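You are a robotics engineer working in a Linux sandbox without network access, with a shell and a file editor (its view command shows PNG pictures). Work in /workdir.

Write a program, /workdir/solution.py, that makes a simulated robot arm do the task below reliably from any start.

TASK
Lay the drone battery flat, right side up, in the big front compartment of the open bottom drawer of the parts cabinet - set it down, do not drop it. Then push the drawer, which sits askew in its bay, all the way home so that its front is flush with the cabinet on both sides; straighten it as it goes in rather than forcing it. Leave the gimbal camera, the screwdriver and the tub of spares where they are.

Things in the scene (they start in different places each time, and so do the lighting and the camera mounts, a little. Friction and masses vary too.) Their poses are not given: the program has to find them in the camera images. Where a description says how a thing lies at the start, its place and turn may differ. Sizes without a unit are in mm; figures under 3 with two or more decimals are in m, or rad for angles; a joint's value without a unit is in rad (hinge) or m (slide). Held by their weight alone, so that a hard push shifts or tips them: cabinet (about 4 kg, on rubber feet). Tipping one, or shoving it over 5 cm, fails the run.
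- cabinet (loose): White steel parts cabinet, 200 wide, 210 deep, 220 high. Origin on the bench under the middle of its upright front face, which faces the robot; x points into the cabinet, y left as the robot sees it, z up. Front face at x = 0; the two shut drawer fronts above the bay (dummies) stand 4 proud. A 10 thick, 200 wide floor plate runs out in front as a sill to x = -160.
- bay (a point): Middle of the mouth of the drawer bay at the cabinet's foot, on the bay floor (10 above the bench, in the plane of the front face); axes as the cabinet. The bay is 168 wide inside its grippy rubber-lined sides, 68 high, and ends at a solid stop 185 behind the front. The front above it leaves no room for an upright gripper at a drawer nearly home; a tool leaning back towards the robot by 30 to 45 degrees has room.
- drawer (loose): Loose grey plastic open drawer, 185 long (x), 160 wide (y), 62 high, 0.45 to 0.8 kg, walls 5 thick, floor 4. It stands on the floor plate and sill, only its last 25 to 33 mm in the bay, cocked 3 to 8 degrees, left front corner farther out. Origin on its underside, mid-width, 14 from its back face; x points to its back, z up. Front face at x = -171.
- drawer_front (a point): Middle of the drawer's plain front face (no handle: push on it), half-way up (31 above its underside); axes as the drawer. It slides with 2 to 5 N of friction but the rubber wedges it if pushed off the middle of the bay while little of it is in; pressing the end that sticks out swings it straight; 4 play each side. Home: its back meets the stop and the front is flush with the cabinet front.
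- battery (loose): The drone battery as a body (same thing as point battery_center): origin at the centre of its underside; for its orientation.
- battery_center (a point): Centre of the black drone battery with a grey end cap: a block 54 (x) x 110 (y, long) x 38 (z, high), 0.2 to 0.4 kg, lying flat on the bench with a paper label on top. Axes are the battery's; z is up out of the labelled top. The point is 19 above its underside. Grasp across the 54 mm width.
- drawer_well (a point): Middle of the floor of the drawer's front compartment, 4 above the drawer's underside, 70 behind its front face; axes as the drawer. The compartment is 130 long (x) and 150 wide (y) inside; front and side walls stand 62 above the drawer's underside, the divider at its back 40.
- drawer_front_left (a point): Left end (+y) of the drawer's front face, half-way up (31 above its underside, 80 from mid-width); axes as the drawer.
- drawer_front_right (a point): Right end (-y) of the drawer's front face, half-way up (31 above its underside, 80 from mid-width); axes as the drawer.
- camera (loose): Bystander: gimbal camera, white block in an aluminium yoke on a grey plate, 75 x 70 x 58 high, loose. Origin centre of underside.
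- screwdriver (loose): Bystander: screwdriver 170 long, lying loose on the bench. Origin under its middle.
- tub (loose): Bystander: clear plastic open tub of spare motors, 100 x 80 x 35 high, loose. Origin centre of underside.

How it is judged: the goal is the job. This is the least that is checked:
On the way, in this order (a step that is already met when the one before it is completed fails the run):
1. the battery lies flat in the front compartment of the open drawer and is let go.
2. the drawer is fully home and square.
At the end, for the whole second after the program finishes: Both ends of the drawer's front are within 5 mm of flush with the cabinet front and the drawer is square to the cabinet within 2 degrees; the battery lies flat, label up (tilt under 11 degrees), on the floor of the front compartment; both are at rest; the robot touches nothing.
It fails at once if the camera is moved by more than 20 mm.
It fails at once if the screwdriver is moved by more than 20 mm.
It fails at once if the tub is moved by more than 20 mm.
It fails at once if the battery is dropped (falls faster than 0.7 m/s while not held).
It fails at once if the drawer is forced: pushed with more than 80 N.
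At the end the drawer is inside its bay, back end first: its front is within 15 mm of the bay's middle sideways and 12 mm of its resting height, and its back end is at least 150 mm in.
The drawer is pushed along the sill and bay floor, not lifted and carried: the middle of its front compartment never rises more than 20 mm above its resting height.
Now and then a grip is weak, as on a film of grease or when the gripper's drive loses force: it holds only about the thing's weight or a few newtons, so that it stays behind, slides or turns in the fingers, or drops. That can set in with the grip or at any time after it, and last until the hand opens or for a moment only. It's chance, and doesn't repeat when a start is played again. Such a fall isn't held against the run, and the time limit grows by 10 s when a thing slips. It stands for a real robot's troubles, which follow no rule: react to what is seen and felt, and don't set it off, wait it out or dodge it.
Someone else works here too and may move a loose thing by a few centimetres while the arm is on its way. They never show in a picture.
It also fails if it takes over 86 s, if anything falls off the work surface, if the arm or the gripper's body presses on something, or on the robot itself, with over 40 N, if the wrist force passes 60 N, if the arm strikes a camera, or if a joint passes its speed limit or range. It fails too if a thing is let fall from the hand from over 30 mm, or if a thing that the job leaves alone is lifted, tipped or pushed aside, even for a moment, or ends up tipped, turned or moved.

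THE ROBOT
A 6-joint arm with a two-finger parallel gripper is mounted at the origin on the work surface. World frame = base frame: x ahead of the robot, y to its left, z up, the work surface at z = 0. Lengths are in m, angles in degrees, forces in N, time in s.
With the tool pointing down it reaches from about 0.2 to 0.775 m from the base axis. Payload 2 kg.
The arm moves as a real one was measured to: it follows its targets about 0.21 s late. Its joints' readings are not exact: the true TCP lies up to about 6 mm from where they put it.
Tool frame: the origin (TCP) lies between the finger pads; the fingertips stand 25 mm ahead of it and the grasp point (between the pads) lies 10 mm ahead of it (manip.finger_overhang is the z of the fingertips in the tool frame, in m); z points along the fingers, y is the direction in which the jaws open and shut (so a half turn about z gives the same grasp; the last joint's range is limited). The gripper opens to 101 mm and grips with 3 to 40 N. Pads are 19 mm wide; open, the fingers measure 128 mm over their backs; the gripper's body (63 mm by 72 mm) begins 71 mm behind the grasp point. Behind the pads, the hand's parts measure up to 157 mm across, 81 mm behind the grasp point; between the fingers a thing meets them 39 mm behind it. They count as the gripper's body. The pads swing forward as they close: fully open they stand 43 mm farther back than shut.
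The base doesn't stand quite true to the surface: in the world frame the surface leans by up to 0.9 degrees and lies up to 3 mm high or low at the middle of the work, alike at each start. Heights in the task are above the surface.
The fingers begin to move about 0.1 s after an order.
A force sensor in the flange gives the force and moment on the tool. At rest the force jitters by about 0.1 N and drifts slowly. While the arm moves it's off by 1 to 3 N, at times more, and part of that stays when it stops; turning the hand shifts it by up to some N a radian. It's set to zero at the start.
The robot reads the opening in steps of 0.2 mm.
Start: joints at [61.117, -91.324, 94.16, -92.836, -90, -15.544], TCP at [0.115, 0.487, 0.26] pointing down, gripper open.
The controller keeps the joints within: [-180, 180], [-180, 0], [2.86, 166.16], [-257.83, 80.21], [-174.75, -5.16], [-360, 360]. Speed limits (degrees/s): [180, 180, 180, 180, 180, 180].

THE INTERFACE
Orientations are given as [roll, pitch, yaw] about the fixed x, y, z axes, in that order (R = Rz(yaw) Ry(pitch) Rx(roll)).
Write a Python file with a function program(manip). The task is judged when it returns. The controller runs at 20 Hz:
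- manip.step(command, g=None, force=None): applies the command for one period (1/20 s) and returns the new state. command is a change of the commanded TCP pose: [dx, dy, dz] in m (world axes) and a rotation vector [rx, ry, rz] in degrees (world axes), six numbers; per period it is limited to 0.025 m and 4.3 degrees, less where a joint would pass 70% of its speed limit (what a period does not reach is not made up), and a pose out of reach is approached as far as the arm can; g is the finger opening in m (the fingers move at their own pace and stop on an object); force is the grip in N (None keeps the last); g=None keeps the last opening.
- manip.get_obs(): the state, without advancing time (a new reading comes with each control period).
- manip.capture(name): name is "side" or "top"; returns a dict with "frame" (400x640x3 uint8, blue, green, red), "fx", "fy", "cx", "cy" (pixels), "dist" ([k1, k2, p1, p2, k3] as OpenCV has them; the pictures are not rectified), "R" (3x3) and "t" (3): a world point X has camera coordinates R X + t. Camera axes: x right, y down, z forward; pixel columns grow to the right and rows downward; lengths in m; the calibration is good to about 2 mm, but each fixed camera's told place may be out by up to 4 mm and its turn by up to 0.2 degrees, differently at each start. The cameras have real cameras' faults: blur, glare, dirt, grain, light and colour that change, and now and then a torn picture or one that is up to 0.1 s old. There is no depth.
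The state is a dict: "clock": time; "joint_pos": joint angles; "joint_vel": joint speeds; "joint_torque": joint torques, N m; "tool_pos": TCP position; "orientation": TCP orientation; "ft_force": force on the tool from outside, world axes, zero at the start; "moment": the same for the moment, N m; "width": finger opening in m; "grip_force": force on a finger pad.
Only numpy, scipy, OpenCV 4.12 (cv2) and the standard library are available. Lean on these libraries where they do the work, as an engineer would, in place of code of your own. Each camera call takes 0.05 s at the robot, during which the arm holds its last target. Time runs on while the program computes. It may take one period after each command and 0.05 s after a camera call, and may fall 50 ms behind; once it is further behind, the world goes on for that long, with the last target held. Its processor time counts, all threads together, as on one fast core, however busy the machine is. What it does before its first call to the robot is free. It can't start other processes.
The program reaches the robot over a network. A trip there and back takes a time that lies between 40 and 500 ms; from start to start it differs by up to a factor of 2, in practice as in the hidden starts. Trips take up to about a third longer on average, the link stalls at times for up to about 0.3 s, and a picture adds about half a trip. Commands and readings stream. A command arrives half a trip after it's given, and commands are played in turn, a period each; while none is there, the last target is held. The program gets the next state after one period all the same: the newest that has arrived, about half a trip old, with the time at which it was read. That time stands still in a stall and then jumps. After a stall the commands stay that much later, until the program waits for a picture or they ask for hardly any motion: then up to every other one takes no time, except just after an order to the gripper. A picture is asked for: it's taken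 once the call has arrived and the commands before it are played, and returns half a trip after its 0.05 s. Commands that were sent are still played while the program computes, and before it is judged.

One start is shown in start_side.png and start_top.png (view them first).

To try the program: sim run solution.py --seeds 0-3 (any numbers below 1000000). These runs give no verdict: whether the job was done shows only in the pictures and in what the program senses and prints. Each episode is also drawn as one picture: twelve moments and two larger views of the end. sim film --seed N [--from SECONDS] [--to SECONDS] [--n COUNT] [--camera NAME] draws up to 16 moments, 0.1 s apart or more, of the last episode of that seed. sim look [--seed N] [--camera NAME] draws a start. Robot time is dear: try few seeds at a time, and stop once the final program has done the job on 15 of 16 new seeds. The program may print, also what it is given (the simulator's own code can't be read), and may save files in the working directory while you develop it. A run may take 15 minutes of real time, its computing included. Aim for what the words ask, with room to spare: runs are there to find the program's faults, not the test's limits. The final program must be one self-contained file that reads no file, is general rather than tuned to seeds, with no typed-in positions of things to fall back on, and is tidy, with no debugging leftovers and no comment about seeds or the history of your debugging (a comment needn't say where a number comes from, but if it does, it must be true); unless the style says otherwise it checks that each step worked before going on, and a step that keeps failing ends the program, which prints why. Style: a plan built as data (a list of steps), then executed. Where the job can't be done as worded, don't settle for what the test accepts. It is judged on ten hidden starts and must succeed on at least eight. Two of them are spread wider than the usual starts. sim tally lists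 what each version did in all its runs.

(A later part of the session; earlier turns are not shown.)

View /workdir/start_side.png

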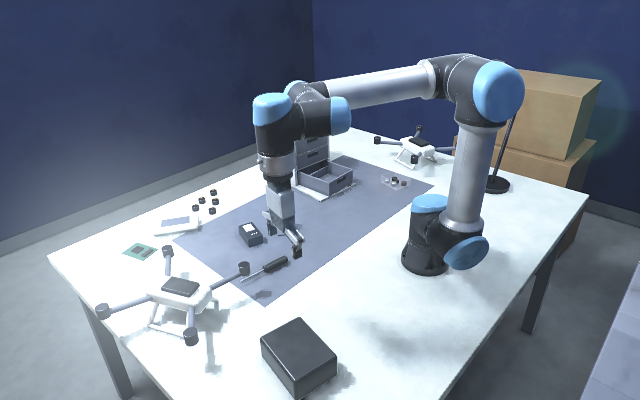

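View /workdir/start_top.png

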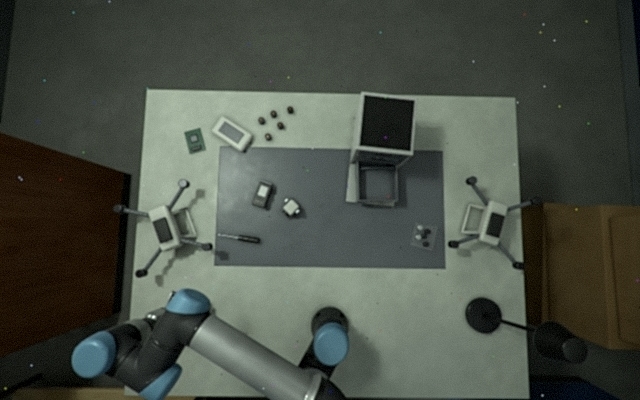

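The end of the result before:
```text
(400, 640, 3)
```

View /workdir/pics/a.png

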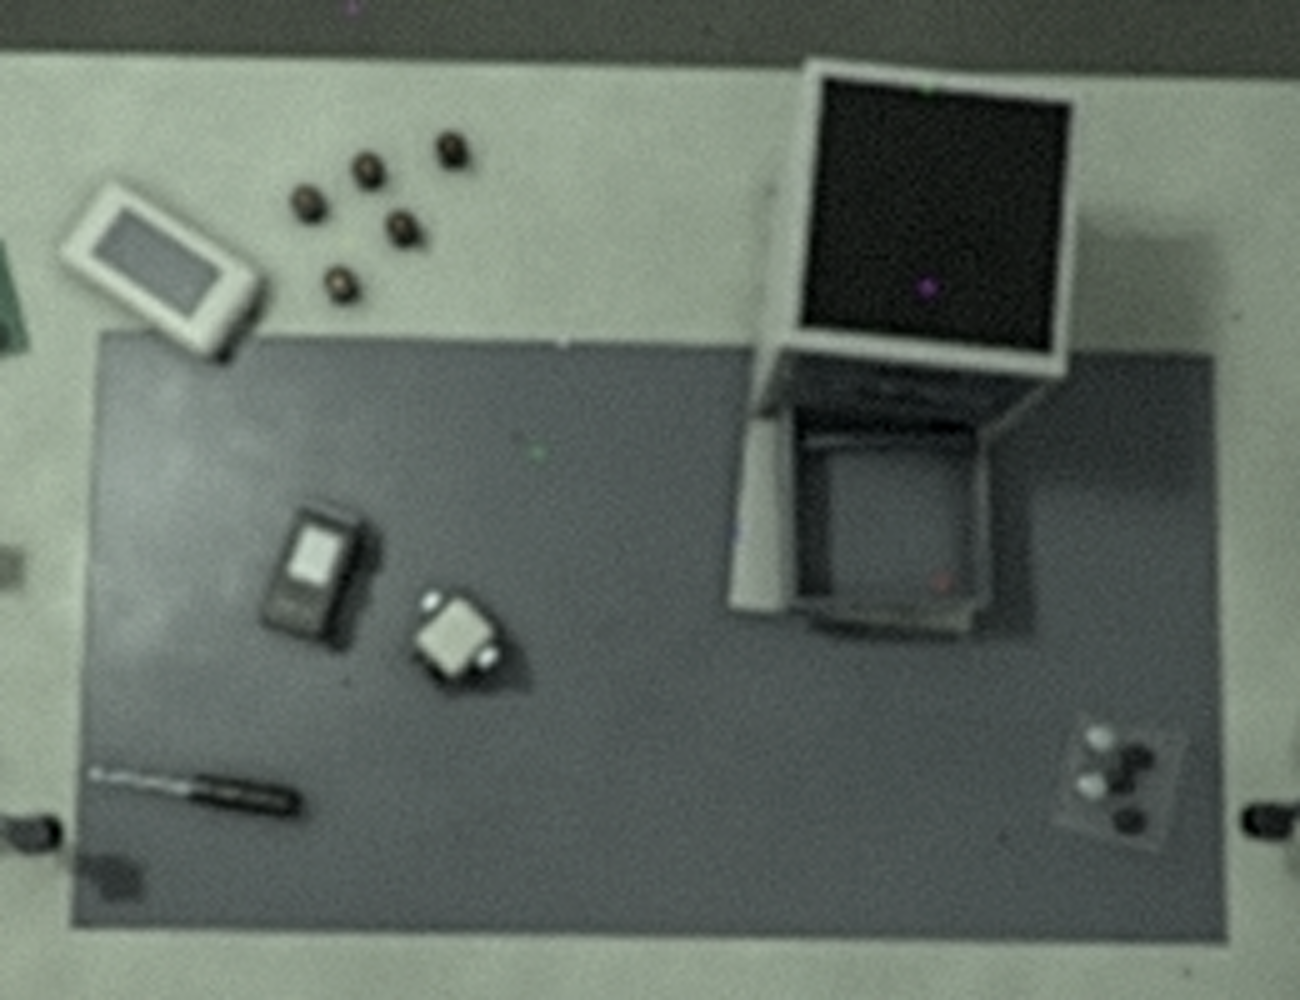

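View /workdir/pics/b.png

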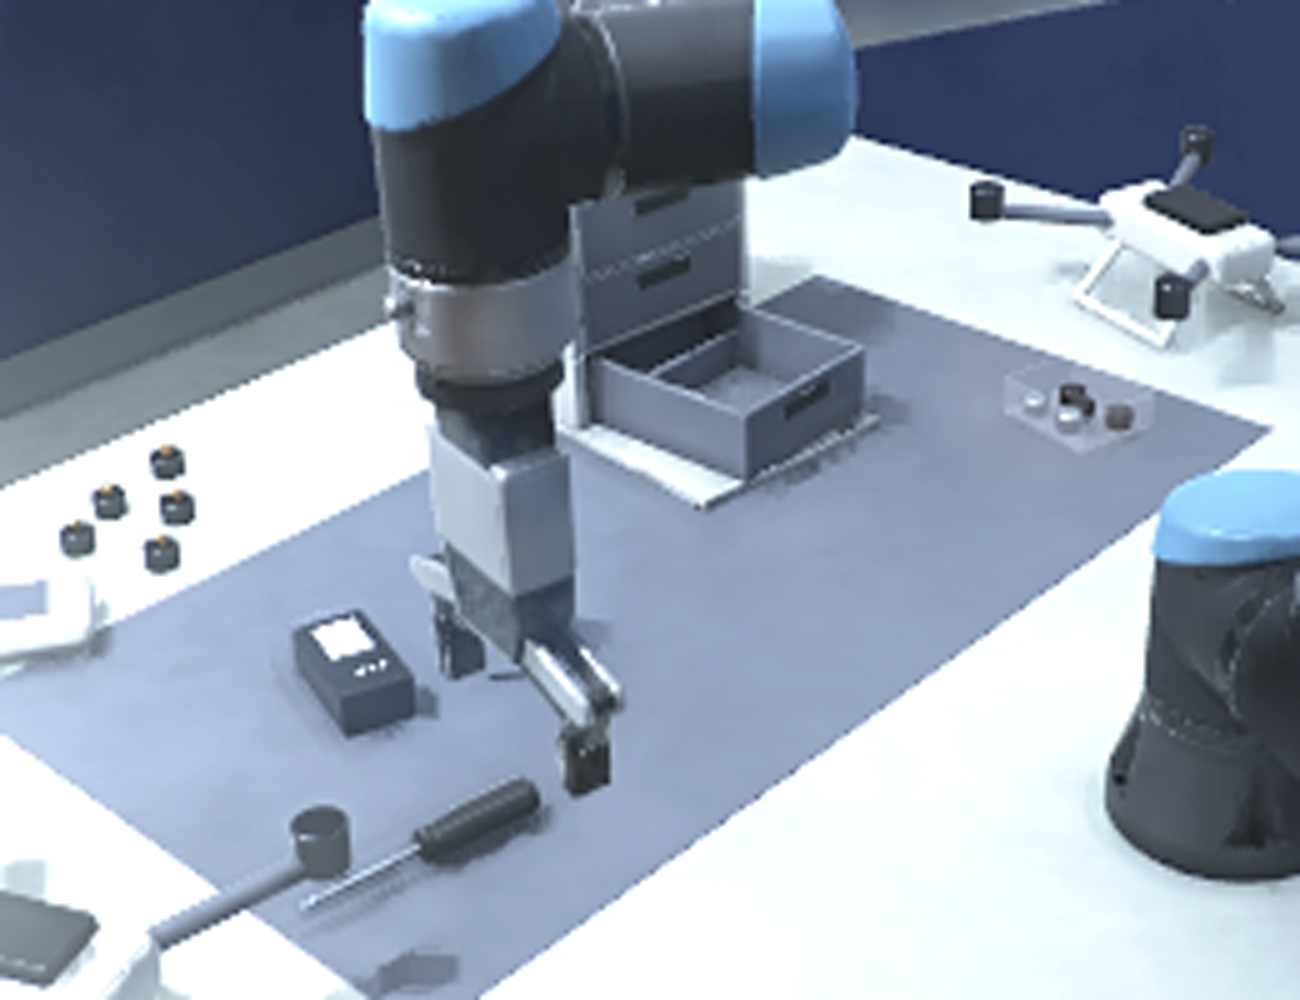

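```bash
cd /workdir; sim look --seed 1; sim look --seed 2 --camera top; ls -la . pics
```

```text
picture: /workdir/pics/look_1.png
picture: /workdir/pics/look_2.png
.:
total 652
drwxr-xr-x  3 agent agent   4096 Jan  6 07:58 .
drwxr-xr-x 23 root  root    4096 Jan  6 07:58 ..
drwxr-xr-x  2 agent agent   4096 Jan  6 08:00 pics
-rw-r--r--  1 agent agent 246816 Jan  1  1970 start_side.png
-rw-r--r--  1 agent agent 403969 Jan  1  1970 start_top.png

pics:
total 2608
drwxr-xr-x 2 agent agent    4096 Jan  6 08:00 .
drwxr-xr-x 3 agent agent    4096 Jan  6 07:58 ..
-rw-r--r-- 1 agent agent 1054045 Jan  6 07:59 a.png
-rw-r--r-- 1 agent agent  871157 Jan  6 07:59 b.png
-rw-r--r-- 1 agent agent  301785 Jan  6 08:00 look_1.png
-rw-r--r-- 1 agent agent  429822 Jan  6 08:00 look_2.png
```

View /workdir/pics/look_1.png

View /workdir/pics/look_2.png

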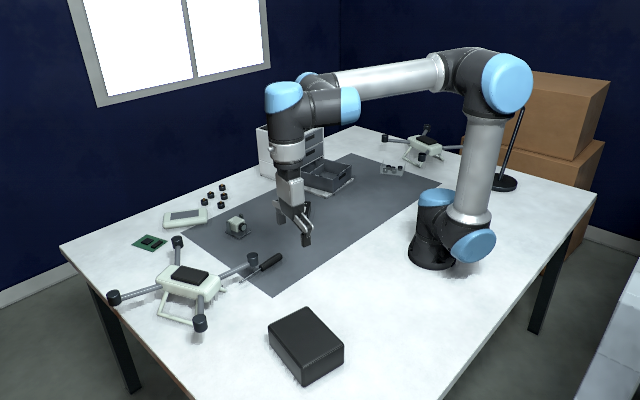

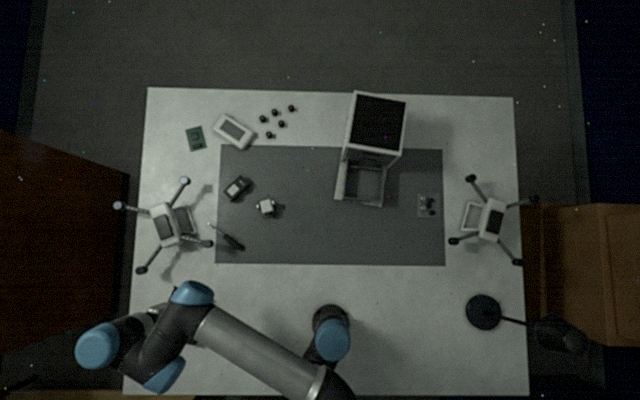

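```bash
cd /workdir; mkdir -p data dev; cat > dev/probe0.py <<'E'
import numpy as np, pickle, time
def program(manip):
    o=manip.get_obs(); print(o); print(manip.finger_overhang, [a for a in dir(manip) if not a.startswith('_')])
    out=[]
    for n in ['top','side']:
        c=manip.capture(n); out.append((n,c))
        print(n,{k:v for k,v in c.items() if k!='frame'}, -np.array(c['R']).T@np.array(c['t']), manip.get_obs()['clock'])
    pickle.dump(out,open('data/p0.pkl','wb'))
E
time sim run dev/probe0.py --seeds 0; ls pics data
```

```text
seed 0: ran (2.31 s)
  peaks (forces smoothed over 0.04 s; joint_speed as a share of its limit): {'wrist_N': 0.04, 'joint_speed': 0.0}
  printed:
    {'clock': 0.0, 'joint_pos': array([ 61.11694964, -91.32374297,  94.1605716 , -92.83635155,
           -90.00021046, -15.54480335]), 'joint_vel': array([ 0.04979573, -0.02102801, -0.11355853, -0.03120839, -0.07546123,
            0.00383061]), 'joint_torque': array([ 1.55217404e-01, -2.14818255e+01, -2.24965319e+01, -2.38793400e+00,
            1.59128269e-02,  1.70637089e-03]), 'tool_pos': array([0.1153414 , 0.4865037 , 0.25998797]), 'orientation': array([1.79999925e+02, 5.16040142e-04, 7.66617530e+01]), 'ft_force': array([0., 0., 0.]), 'moment': array([-4.98277499e-05, -7.01092360e-04,  4.24098060e-04]), 'grip_force': 0.0, 'width': 0.10086800000000001}
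    0.025 ['IKError', 'capture', 'finger_overhang', 'get_obs', 'step']
    top {'fx': 291.93333333333334, 'fy': 291.93333333333334, 'cx': 324.3, 'cy': 207.9, 'dist': array([0., 0., 0., 0., 0.]), 'R': array([[-0.00594321, -0.99996897,  0.00517022],
           [-0.99387174,  0.00533611, -0.11041052],
           [ 0.1103795 , -0.00579473, -0.99387262]]), 't': array([0.03297309, 0.46370473, 1.14862037])} [0.33427485 0.03715363 1.19260974] 0.3667
    side {'fx': 425.21, 'fy': 425.21, 'cx': 317.53, 'cy': 198.465, 'dist': array([0., 0., 0., 0., 0.]), 'R': array([[-0.70886717, -0.70523844,  0.01208639],
           [-0.34455779,  0.33127714, -0.87837087],
           [ 0.61545695, -0.62681273, -0.47782689]]), 't': array([0.34846763, 0.19704206, 1.34443555])} [-0.51253257  1.02318655  0.81127175] 0.8667
1 run
data:
p0.pkl

pics:
a.png
b.png
look_1.png
look_2.png

real	0m2.859s
user	0m0.031s
sys	0m0.004s
```

```bash
cd /workdir; cat > dev/probe1.py <<'E'
import numpy as np, pickle, time, os, glob
from scipy.spatial.transform import Rotation as Ro
def program(manip):
    o=manip.get_obs()
    out=[]
    def cap(n):
        c=manip.capture(n); out.append((n,c,manip.get_obs()))
    cap('top');cap('side')
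    p=o['tool_pos'].copy()
    N=50
    a0=np.arctan2(p[1],p[0]); r0=np.hypot(*p[:2])
    for i in range(1,N+1):
        s=i/N; s=s*s*(3-2*s)
        a=a0+(np.radians(-5)-a0)*s; r=r0+(0.28-r0)*s
        q=np.array([r*np.cos(a),r*np.sin(a),0.26])
        o=manip.step(np.r_[q-p,0,0,-50/N]); p=q
    for i in range(8): o=manip.step(np.zeros(6))
    for k in range(3): cap('top')
    cap('side');cap('side')
    o=manip.get_obs()
    print(p,o['tool_pos'],o['joint_pos'],o['ft_force'],[round(x[2]['clock'],2) for x in out])
    n=len(glob.glob('data/v_*.pkl'))
    key=int(abs(out[0][1]['t'][0])*1e6)
    print(key)
    pickle.dump(out,open('data/v_%d.pkl'%key,'wb'))
E
time sim run dev/probe1.py --seeds 0-7
```

```text
seed 0: ran (7.73 s)
  peaks (forces smoothed over 0.04 s; joint_speed as a share of its limit): {'wrist_N': 0.61, 'joint_speed': 0.31}
  printed:
    [ 0.27893452 -0.02440361  0.26      ] [ 0.27893193 -0.02439601  0.26000259] [ -33.5915988  -124.72557814  116.48323648  -81.75718125  -89.99952291
      -60.25338765] [ 5.11183263 -2.99972276 -0.52489483] [0.37, 0.87, 4.29, 4.78, 5.27, 5.8, 6.29]
    32973
seed 1: ran (7.48 s)
  peaks (forces smoothed over 0.04 s; joint_speed as a share of its limit): {'wrist_N': 0.61, 'joint_speed': 0.31}
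  printed:
    [ 0.27893452 -0.02440361  0.26      ] [ 0.27894186 -0.02440615  0.26000324] [ -33.59228635 -124.72489059  116.48323648  -81.7592439   -89.99952291
      -60.2540752 ] [-4.17086454  0.03349875 -0.33146517] [0.32, 0.78, 4.18, 4.63, 5.12, 5.56, 6.04]
    51989
seed 2: ran (8.33 s)
  peaks (forces smoothed over 0.04 s; joint_speed as a share of its limit): {'wrist_N': 0.61, 'joint_speed': 0.31}
  printed:
    [ 0.27893452 -0.02440361  0.26      ] [ 0.27893421 -0.02440551  0.25999619] [ -33.59228635 -124.72489059  116.48392403  -81.75855635  -90.00021046
      -60.2540752 ] [ 0.07025128 -0.78760747  0.97438695] [0.4, 0.98, 4.51, 5.09, 5.7, 6.28, 6.87]
    23583
seed 3: ran (8.44 s)
  peaks (forces smoothed over 0.04 s; joint_speed as a share of its limit): {'wrist_N': 0.6, 'joint_speed': 0.31}
  printed:
    [ 0.27893452 -0.02440361  0.26      ] [ 0.27894108 -0.02440653  0.26000029] [ -33.5915988  -124.72420304  116.48323648  -81.7592439   -90.00021046
      -60.2540752 ] [-0.30491552 -1.07935897 -0.1928699 ] [0.42, 1.02, 4.56, 5.14, 5.77, 6.34, 6.96]
    47639
seed 4: ran (7.06 s)
  peaks (forces smoothed over 0.04 s; joint_speed as a share of its limit): {'wrist_N': 0.61, 'joint_speed': 0.31}
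  printed:
    [ 0.27893452 -0.02440361  0.26      ] [ 0.27893421 -0.02440551  0.25999619] [ -33.59228635 -124.72489059  116.48392403  -81.75855635  -90.00021046
      -60.2540752 ] [0.38499043 4.00340238 0.2518237 ] [0.29, 0.7, 3.97, 4.46, 4.86, 5.25, 5.63]
    43482
seed 5: ran (8.18 s)
  peaks (forces smoothed over 0.04 s; joint_speed as a share of its limit): {'wrist_N': 0.59, 'joint_speed': 0.31}
  printed:
    [ 0.27893452 -0.02440361  0.26      ] [ 0.27893729 -0.02440756  0.25999739] [ -33.59228635 -124.72489059  116.48392403  -81.7592439   -90.00021046
      -60.2540752 ] [ 3.52817224 -0.7653588   0.39598308] [0.41, 0.96, 4.47, 5.03, 5.58, 6.12, 6.71]
    40030
seed 6: ran (7.15 s)
  peaks (forces smoothed over 0.04 s; joint_speed as a share of its limit): {'wrist_N': 0.7, 'joint_speed': 0.31}
  printed:
    [ 0.27893452 -0.02440361  0.26      ] [ 0.27893198 -0.02440757  0.26000209] [ -33.59297389 -124.72626569  116.48392403  -81.75855635  -90.00021046
      -60.2540752 ] [ 2.46088912 -2.40788684 -0.05087884] [0.29, 0.71, 4.03, 4.45, 4.88, 5.31, 5.72]
    22944
seed 7: ran (7.0 s)
  peaks (forces smoothed over 0.04 s; joint_speed as a share of its limit): {'wrist_N': 0.61, 'joint_speed': 0.31}
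  printed:
    [ 0.27893452 -0.02440361  0.26      ] [ 0.27893053 -0.02440217  0.25999918] [ -33.59297389 -124.72695324  116.48461158  -81.75855635  -89.99952291
      -60.2554503 ] [ 0.02339939 -1.97420095 -0.69860981] [0.28, 0.68, 3.99, 4.4, 4.8, 5.2, 5.59]
    41725
seed 0 drawn, picture: /workdir/pics/film_9_0.png
seed 1 drawn, picture: /workdir/pics/film_9_1.png
seed 2 drawn, picture: /workdir/pics/film_9_2.png
seed 3 drawn, picture: /workdir/pics/film_9_3.png
seed 4 drawn, picture: /workdir/pics/film_9_4.png
seed 5 drawn, picture: /workdir/pics/film_9_5.png
seed 6 drawn, picture: /workdir/pics/film_9_6.png
seed 7 drawn, picture: /workdir/pics/film_9_7.png
8 run

real	0m19.167s
user	0m0.036s
sys	0m0.011s
```

```bash
cd /workdir/data; i=0; for k in 32973 51989 23583 47639 43482 40030 22944 41725; do mv v_$k.pkl s$i.pkl; i=$((i+1)); done; cd ..; cat > dev/mont.py <<'E'
import pickle,cv2,numpy as np
T=[];S=[]
for i in range(8):
    d=pickle.load(open(f'data/s{i}.pkl','rb'))
    t=d[2][1]['frame'];s=d[5][1]['frame']
    print(i,[(np.round(-c['R'].T@c['t'],3),c['fx'],c['dist']) for c in (d[2][1],d[5][1])])
    T.append(cv2.resize(t[80:280,200:460],None,fx=3,fy=3,interpolation=cv2.INTER_CUBIC))
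    S.append(cv2.resize(s[100:300,180:440],None,fx=3,fy=3,interpolation=cv2.INTER_CUBIC))
for k in range(2):
  cv2.imwrite(f'pics/mt{k}.png',np.vstack([np.hstack(T[4*k:4*k+2]),np.hstack(T[4*k+2:4*k+4])]))
  cv2.imwrite(f'pics/ms{k}.png',np.vstack([np.hstack(S[4*k:4*k+2]),np.hstack(S[4*k+2:4*k+4])]))
E
python3 dev/mont.py
```

View /workdir/pics/mt0.png

View /workdir/pics/ms0.png

View /workdir/pics/mt1.png

View /workdir/pics/ms1.png

```text
0 [(array([0.334, 0.037, 1.193]), 291.93333333333334, array([0., 0., 0., 0., 0.])), (array([-0.513,  1.023,  0.811]), 425.21, array([0., 0., 0., 0., 0.]))]
1 [(array([0.319, 0.047, 1.215]), 291.93333333333334, array([0., 0., 0., 0., 0.])), (array([-0.513,  1.038,  0.825]), 425.21, array([0., 0., 0., 0., 0.]))]
2 [(array([0.329, 0.065, 1.218]), 291.93333333333334, array([0., 0., 0., 0., 0.])), (array([-0.518,  1.041,  0.847]), 425.21, array([0., 0., 0., 0., 0.]))]
3 [(array([0.342, 0.048, 1.22 ]), 291.93333333333334, array([0., 0., 0., 0., 0.])), (array([-0.533,  1.045,  0.811]), 425.21, array([0., 0., 0., 0., 0.]))]
4 [(array([0.32 , 0.034, 1.219]), 291.93333333333334, array([0., 0., 0., 0., 0.])), (array([-0.497,  1.011,  0.84 ]), 425.21, array([0., 0., 0., 0., 0.]))]
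5 [(array([0.328, 0.06 , 1.206]), 291.93333333333334, array([0., 0., 0., 0., 0.])), (array([-0.529,  1.035,  0.83 ]), 425.21, array([0., 0., 0., 0., 0.]))]
6 [(array([0.356, 0.033, 1.208]), 291.93333333333334, array([0., 0., 0., 0., 0.])), (array([-0.512,  1.022,  0.823]), 425.21, array([0., 0., 0., 0., 0.]))]
7 [(array([0.317, 0.039, 1.199]), 291.93333333333334, array([0., 0., 0., 0., 0.])), (array([-0.531,  1.018,  0.83 ]), 425.21, array([0., 0., 0., 0., 0.]))]
```

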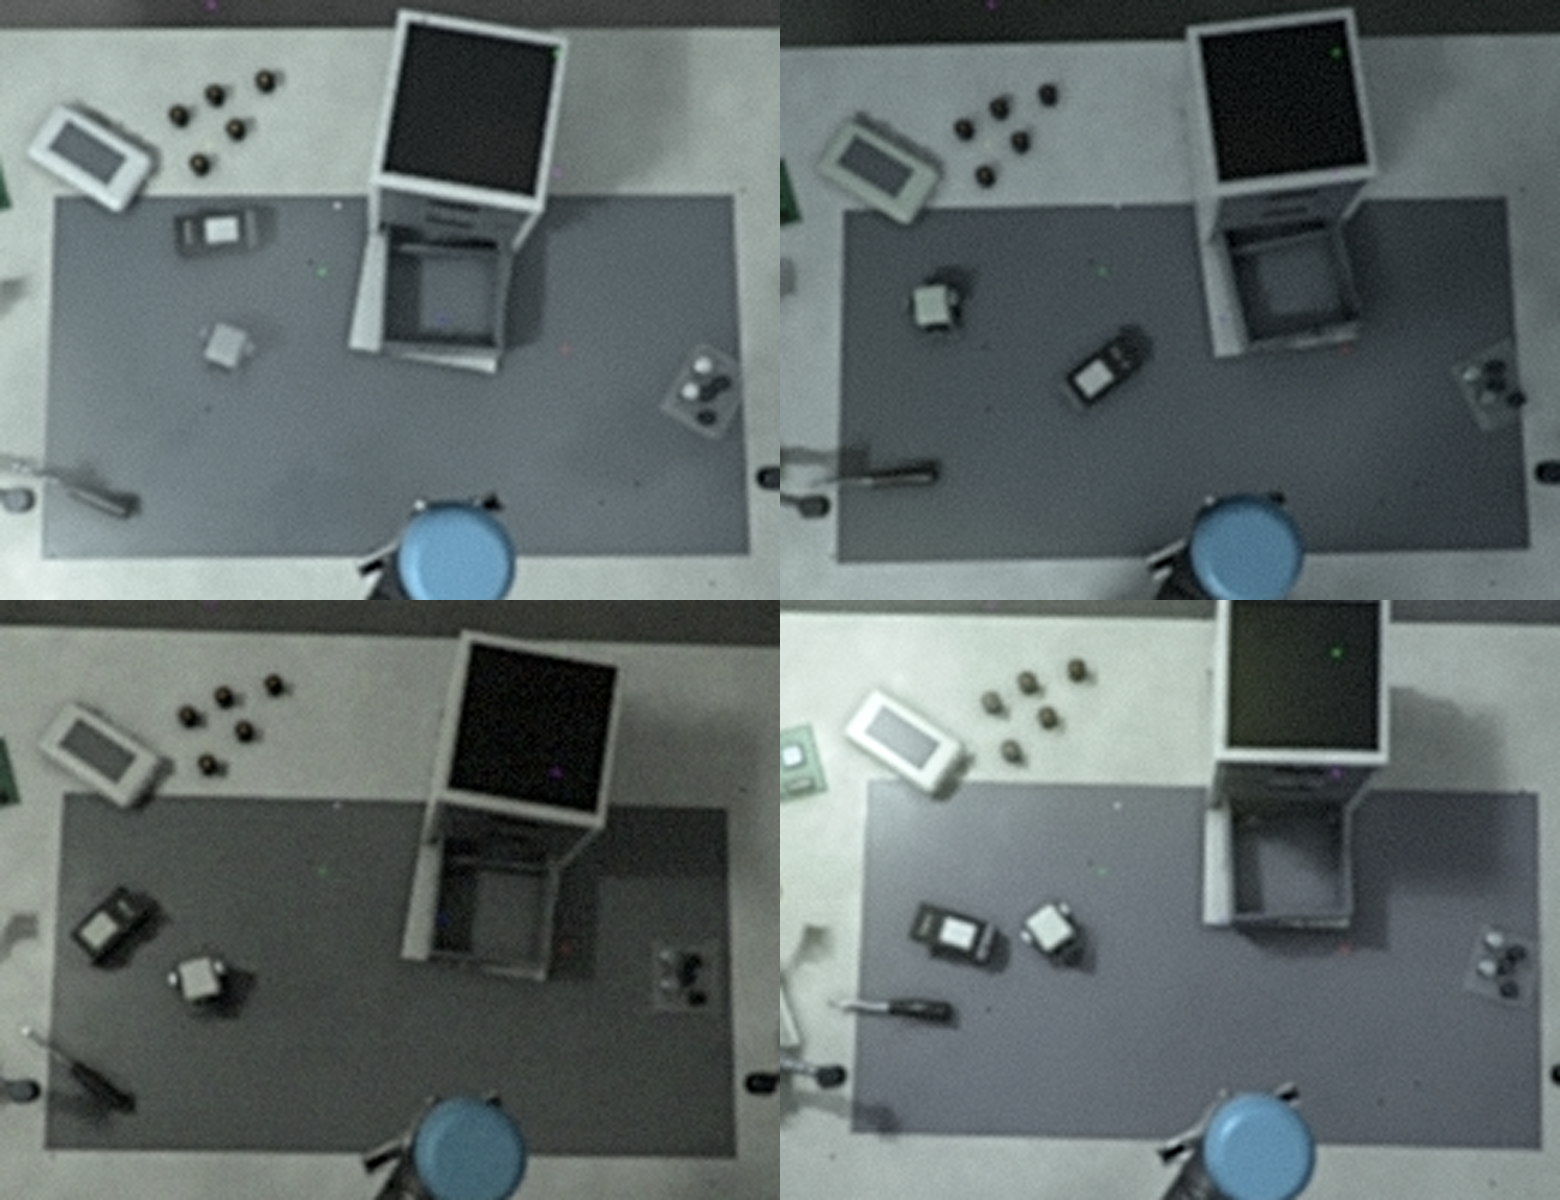

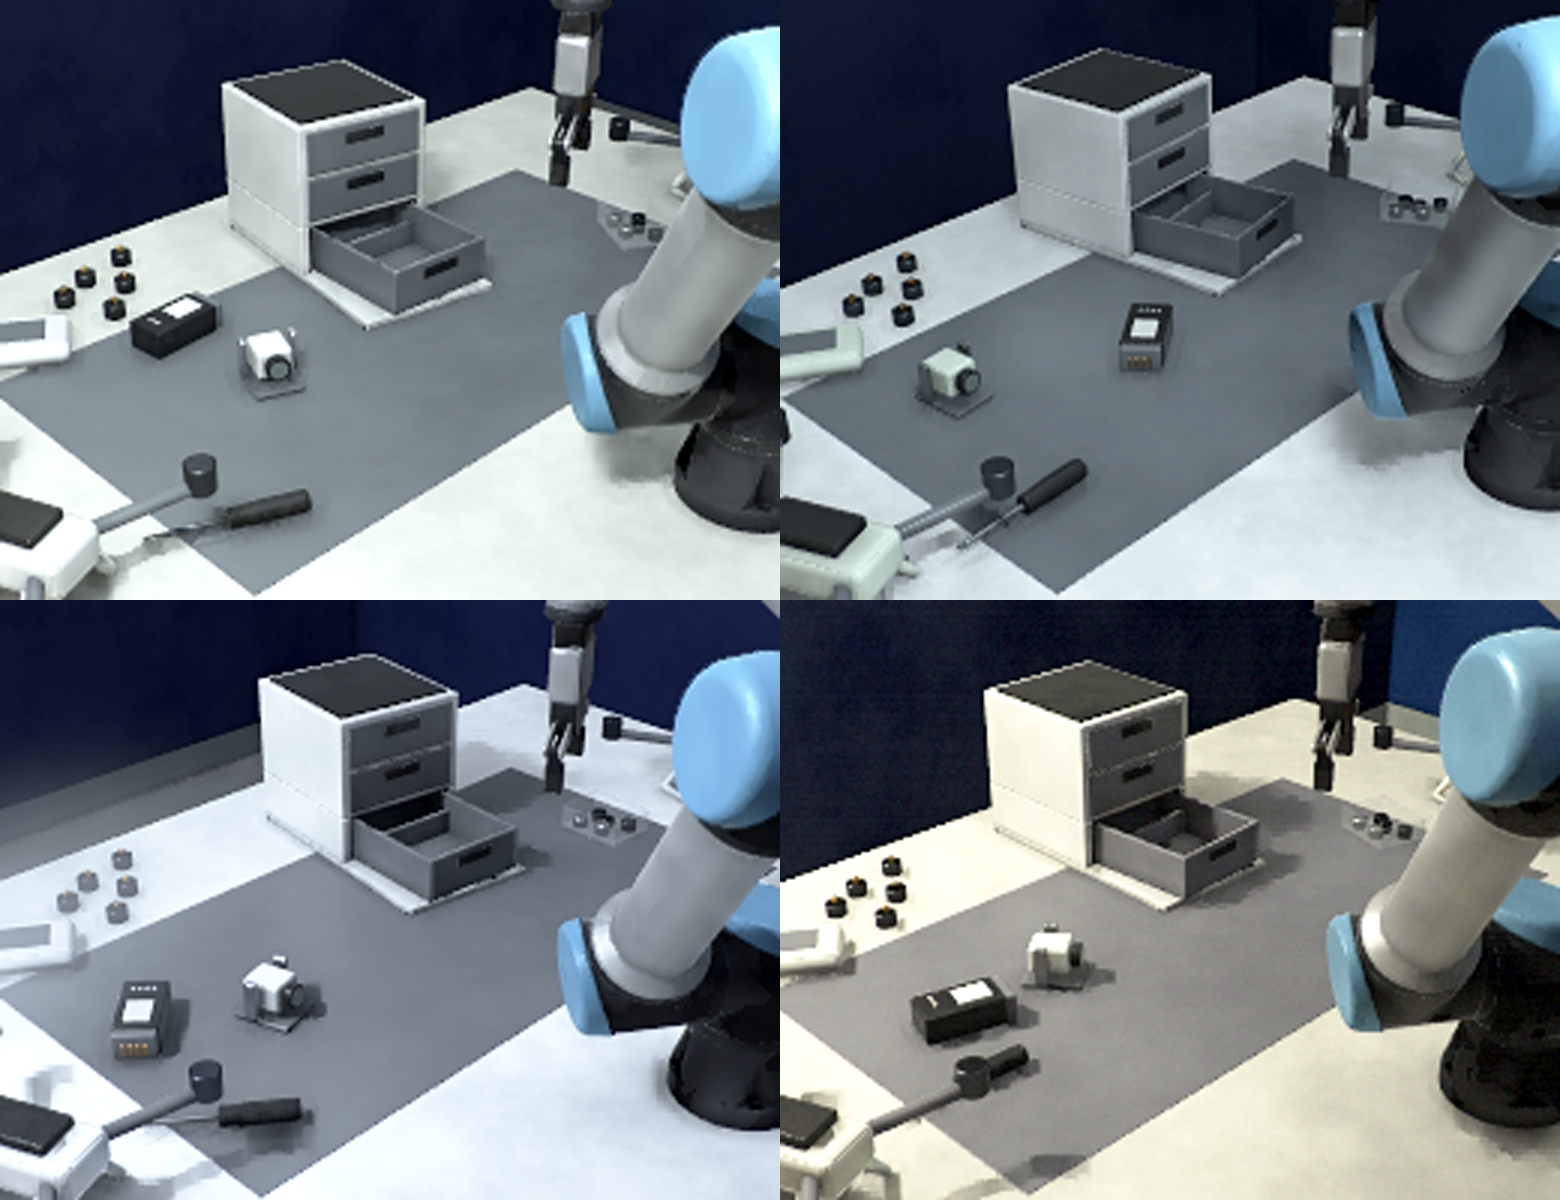

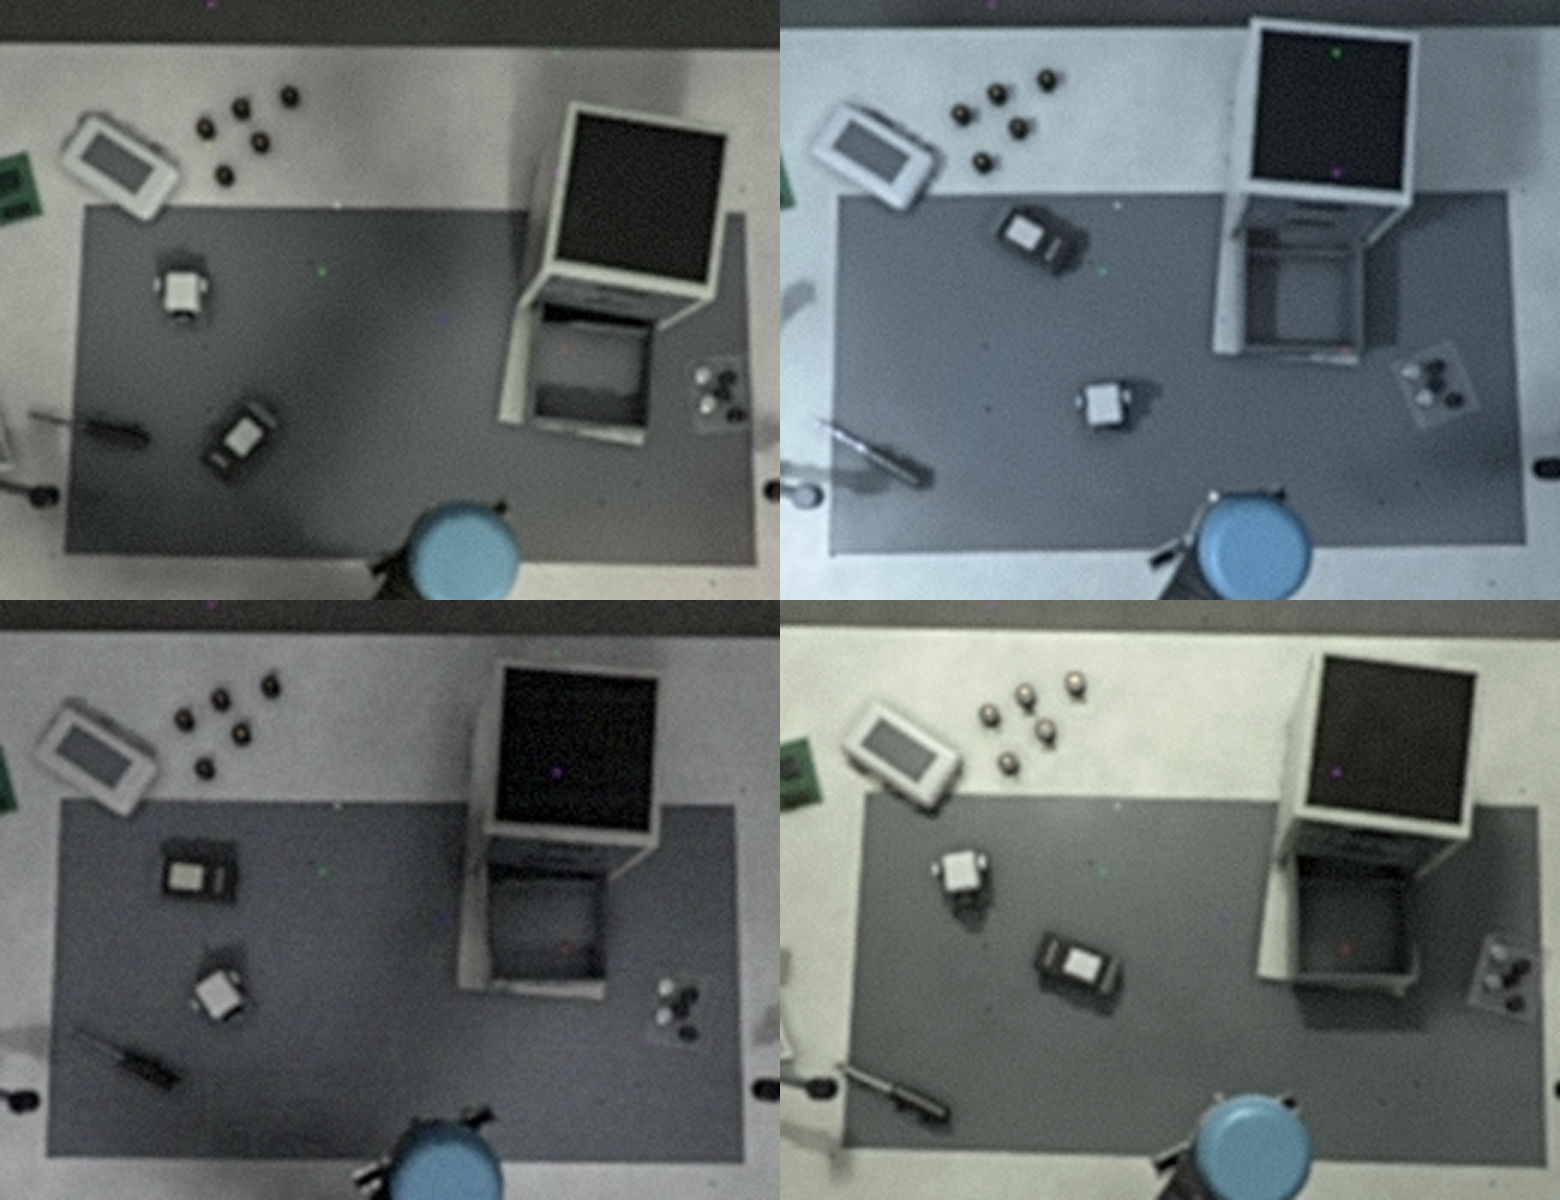

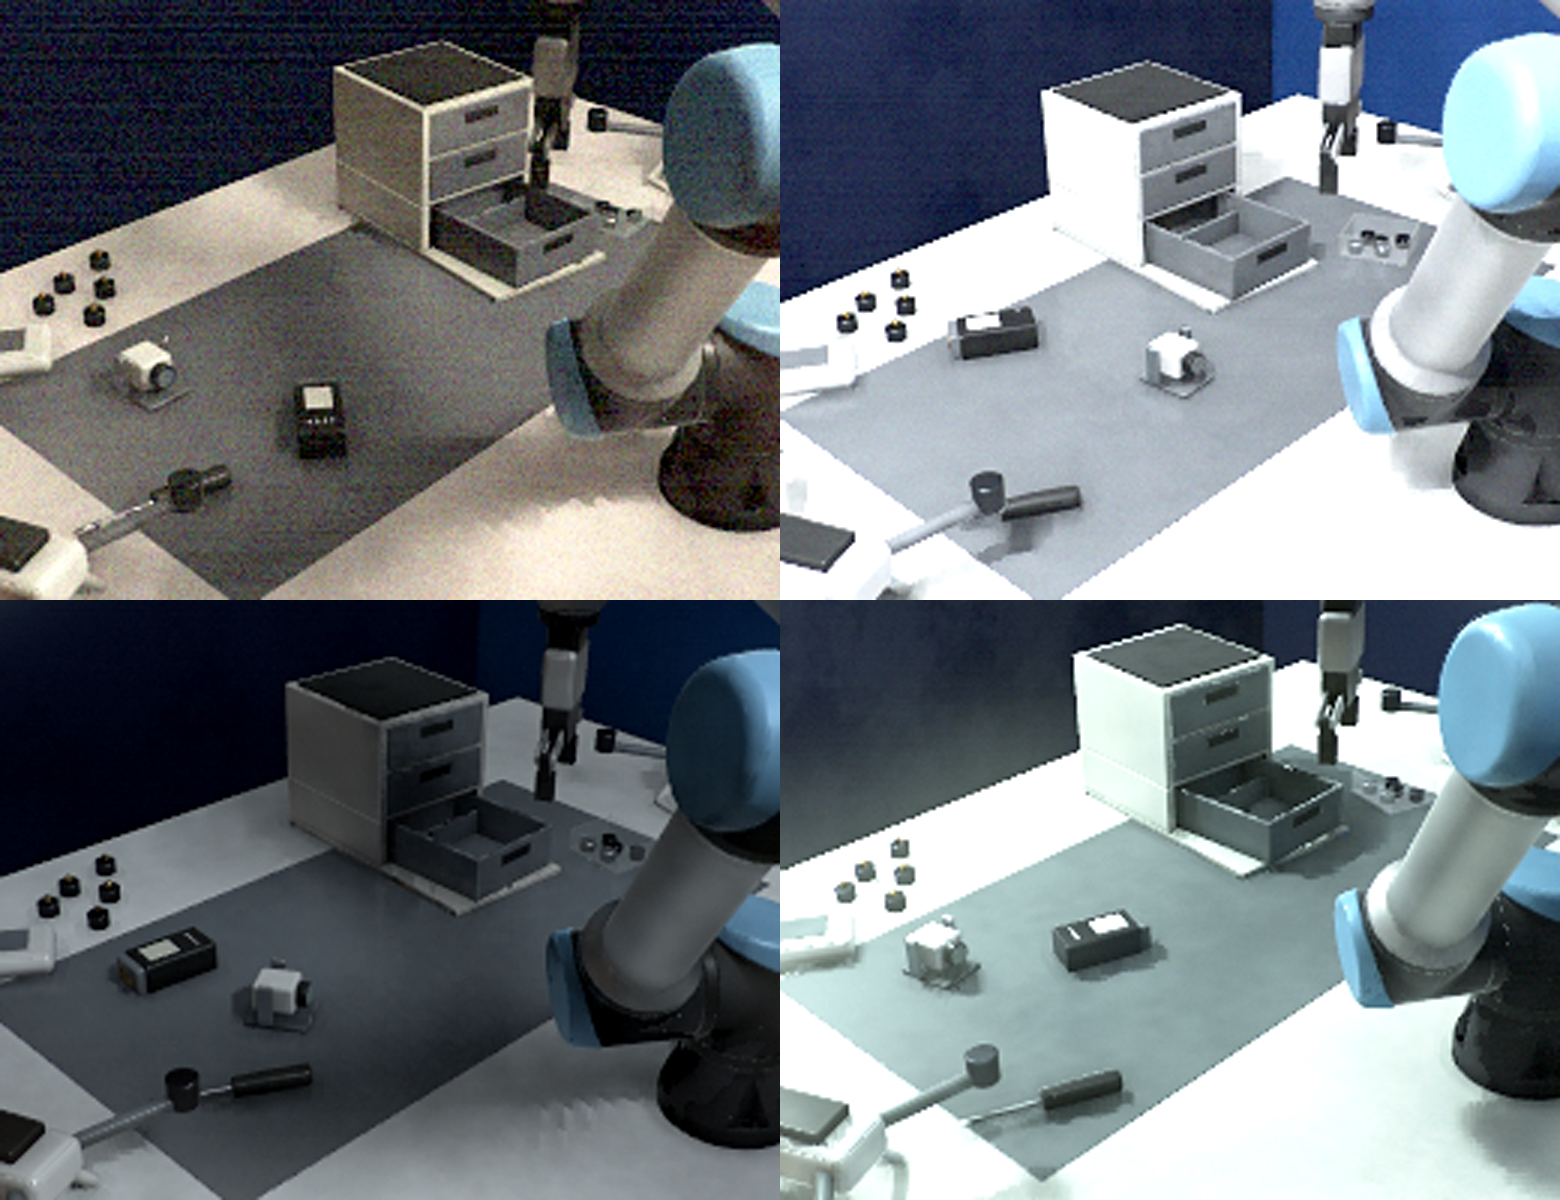

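```bash
cd /workdir; cat > dev/rect.py <<'E'
import pickle,cv2,numpy as np
from scipy.optimize import minimize
def load(i):
    d=pickle.load(open(f'data/s{i}.pkl','rb'))
    t=dict(d[2][1]);s=dict(d[5][1])
    t['g']=np.mean([d[k][1]['frame'].astype(np.float32).mean(2) for k in (2,3,4)],0)
    s['g']=np.mean([d[k][1]['frame'].astype(np.float32).mean(2) for k in (5,6)],0)
    return t,s
def proj(c,P):
    q=P@c['R'].T+c['t']; return np.stack([q[...,0]/q[...,2]*c['fx']+c['cx'],q[...,1]/q[...,2]*c['fy']+c['cy']],-1).astype(np.float32)
def samp(c,P,it=cv2.INTER_LINEAR):
    uv=proj(c,P); return cv2.remap(c['g'],uv[...,0],uv[...,1],it)
def tf(p,P):
    c,s=np.cos(p[2]),np.sin(p[2]); return P@np.array([[c,s,0],[-s,c,0],[0,0,1]])+[p[0],p[1],0]
def grid(xs,ys,z):
    X,Y=np.meshgrid(xs,ys,indexing='ij'); return np.stack([X,Y,0*X+z],-1)
def ncc(a,b):
    a=a-a.mean();b=b-b.mean();return (a*b).sum()/np.sqrt((a*a).sum()*(b*b).sum())
def search(cs,G,T,yaws,res):
    xs=np.arange(.2,.95,res);ys=np.arange(-.55,.6,res)
    W=[samp(c,grid(xs,ys,G[0,0,2])) for c in cs]
    best=(-9,)
    for a in yaws:
        n=int(np.hypot(*T.shape))//2*2+1
        M=cv2.getRotationMatrix2D(((T.shape[1]-1)/2,(T.shape[0]-1)/2),np.degrees(a),1);M[:,2]+=[(n-T.shape[1])/2,(n-T.shape[0])/2]
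        Tr=cv2.warpAffine(T,M,(n,n));m=cv2.warpAffine(np.ones_like(T),M,(n,n),flags=cv2.INTER_NEAREST)
        r=sum(np.nan_to_num(cv2.matchTemplate(w,Tr,cv2.TM_CCOEFF_NORMED,mask=m),posinf=0,neginf=0) for w in W)
        i,j=np.unravel_index(r.argmax(),r.shape)
        if r[i,j]>best[0]:best=(r[i,j],xs[i+n//2],ys[j+n//2],a)
    return best
if __name__=='__main__':
  def cabT(res):
    G=grid(np.arange(-.104,.1041,res),np.arange(-.1,.1001,res),.22)
    return G,np.where((abs(G[...,0])<.095)&(abs(G[...,1])<.09),0,1).astype(np.float32)
  def batT(res):
    G=grid(np.arange(-.036,.0361,res),np.arange(-.064,.0641,res),.038);x,y=G[...,0],G[...,1]
    T=np.full(x.shape,.35,np.float32);T[(abs(x)<.027)&(abs(y)<.055)]=.1;T[(abs(x)<.018)&(abs(y-.01)<.022)]=1
    return G,T
  A=[[],[]];B=[[],[]];F=[];L=[];out=[]
  for i in range(8):
    cs=load(i);row=[]
    for f,yaws,acc,ext in((cabT,np.radians(np.arange(-20,21,4)),A,.15),(batT,np.radians(np.arange(0,360,10)),B,.075)):
        b=search(cs,*f(.004),yaws,.004)
        G,T=f(.001);T=cv2.GaussianBlur(T,(0,0),2.5)
        ps=[]
        for k,c in enumerate(cs):
            r=minimize(lambda p:-ncc(samp(c,tf(p,G)),T),b[1:],method='Nelder-Mead',options=dict(initial_simplex=np.array(b[1:])+np.r_[np.zeros((1,3)),np.diag([.004,.004,.03])],xatol=1e-4,fatol=1e-5))
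            ps.append(r.x);w=samp(c,tf(r.x,grid(np.arange(ext,-ext,-ext/300),np.arange(ext,-ext,-ext/300),G[0,0,2])),cv2.INTER_CUBIC)
            acc[k].append((w-w.mean())/w.std())
        print(i,f.__name__,round(b[0],2),[np.round(p*[1e3,1e3,57.3],1) for p in ps],np.round((ps[1]-ps[0])*[1e3,1e3,57.3],1))
        row.append(ps)
        if f is cabT:
            Y,Z=np.meshgrid(np.arange(.15,-.15,-.0005),np.arange(.25,-.05,-.0005))
            w=samp(cs[1],tf(ps[1],np.stack([0*Y-.105-.004,Y,Z],-1)),cv2.INTER_CUBIC);F.append((w-w.mean())/w.std())
            w=samp(cs[1],tf(ps[1],np.stack([-Y,0*Y+.1,Z],-1)),cv2.INTER_CUBIC);L.append((w-w.mean())/w.std())
    out.append(row)
  pickle.dump(out,open('data/rough.pkl','wb'))
  def im(a):
    a=cv2.cvtColor(cv2.normalize(np.mean(a,0)[:600,:600],None,0,255,cv2.NORM_MINMAX).astype(np.uint8),cv2.COLOR_GRAY2BGR)
    for k in range(0,600,20):
        a[k,:8+8*(k%100==0)]=(0,0,255);a[:8+8*(k%100==0),k]=(0,0,255)
        a[k,20::20]=(0,255,255)
    return a
  cv2.imwrite('pics/a.png',np.vstack([np.hstack([im(A[0]),im(A[1]),im(F)]),np.hstack([im(B[0]),im(B[1]),im(L)])]))
E
python3 dev/rect.py
```

View /workdir/pics/a.png

```text
0 cabT 1.53 [array([764.9, -82.2, -10.1]), array([754.1, -79.5, -10.1])] [-10.8   2.7   0. ]
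0 batT 1.36 [array([507.8, 232.1, 249.6]), array([510.7, 217.4, 252.6])] [  3.  -14.7   3. ]
1 cabT 1.59 [array([ 778.5, -116.4,    6. ]), array([ 784.1, -127.3,    6. ])] [  5.6 -10.9   0. ]
1 batT 1.55 [array([478.5, 116.1,  36.8]), array([479.3, 108.4,  37.2])] [ 0.8 -7.8  0.4]
2 cabT 1.56 [array([ 757.5, -148.8,   -8.8]), array([ 771.8, -156.6,   -9.3])] [14.3 -7.8 -0.4]
2 batT 1.36 [array([541.3, 399.1,  55.5]), array([545.4, 398.8,  42.8])] [  4.1  -0.3 -12.7]
3 cabT 1.27 [array([ 8.009e+02, -1.119e+02, -3.000e-01]), array([ 818.7, -127.1,   -0. ])] [ 17.7 -15.1   0.3]
3 batT 1.44 [array([509.6, 337. , 163.8]), array([514.4, 333.7, 165.3])] [ 4.8 -3.2  1.5]
4 cabT 1.69 [array([ 671.4, -264.4,   -9.2]), array([ 674.9, -258.7,   -9.2])] [3.5 5.7 0. ]
4 batT 1.62 [array([385.2, 230.8, 230.6]), array([385.2, 235.8, 229.9])] [ 0.   5.  -0.8]
5 cabT 1.52 [array([ 755.9, -175.4,   -5.7]), array([ 768.4, -184.1,   -5.7])] [12.5 -8.7 -0. ]
5 batT 1.3 [array([657.9, 198.8, 331.9]), array([661.6, 196.7, 330.1])] [ 3.7 -2.1 -1.7]
6 cabT 1.29 [array([ 727.8, -202.2,   -3.8]), array([ 747.4, -220.1,   -4.3])] [ 19.6 -17.9  -0.5]
6 batT 1.35 [array([610. , 274.8, 354.9]), array([621.9, 270.5, 354. ])] [11.8 -4.3 -0.9]
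7 cabT 1.48 [array([ 732.1, -215.6,   -6.5]), array([ 747.7, -222.3,   -6.5])] [15.6 -6.7  0. ]
7 batT 1.38 [array([485.1, 161.2, 162. ]), array([492.5, 162.4, 163.6])] [7.4 1.2 1.6]
```

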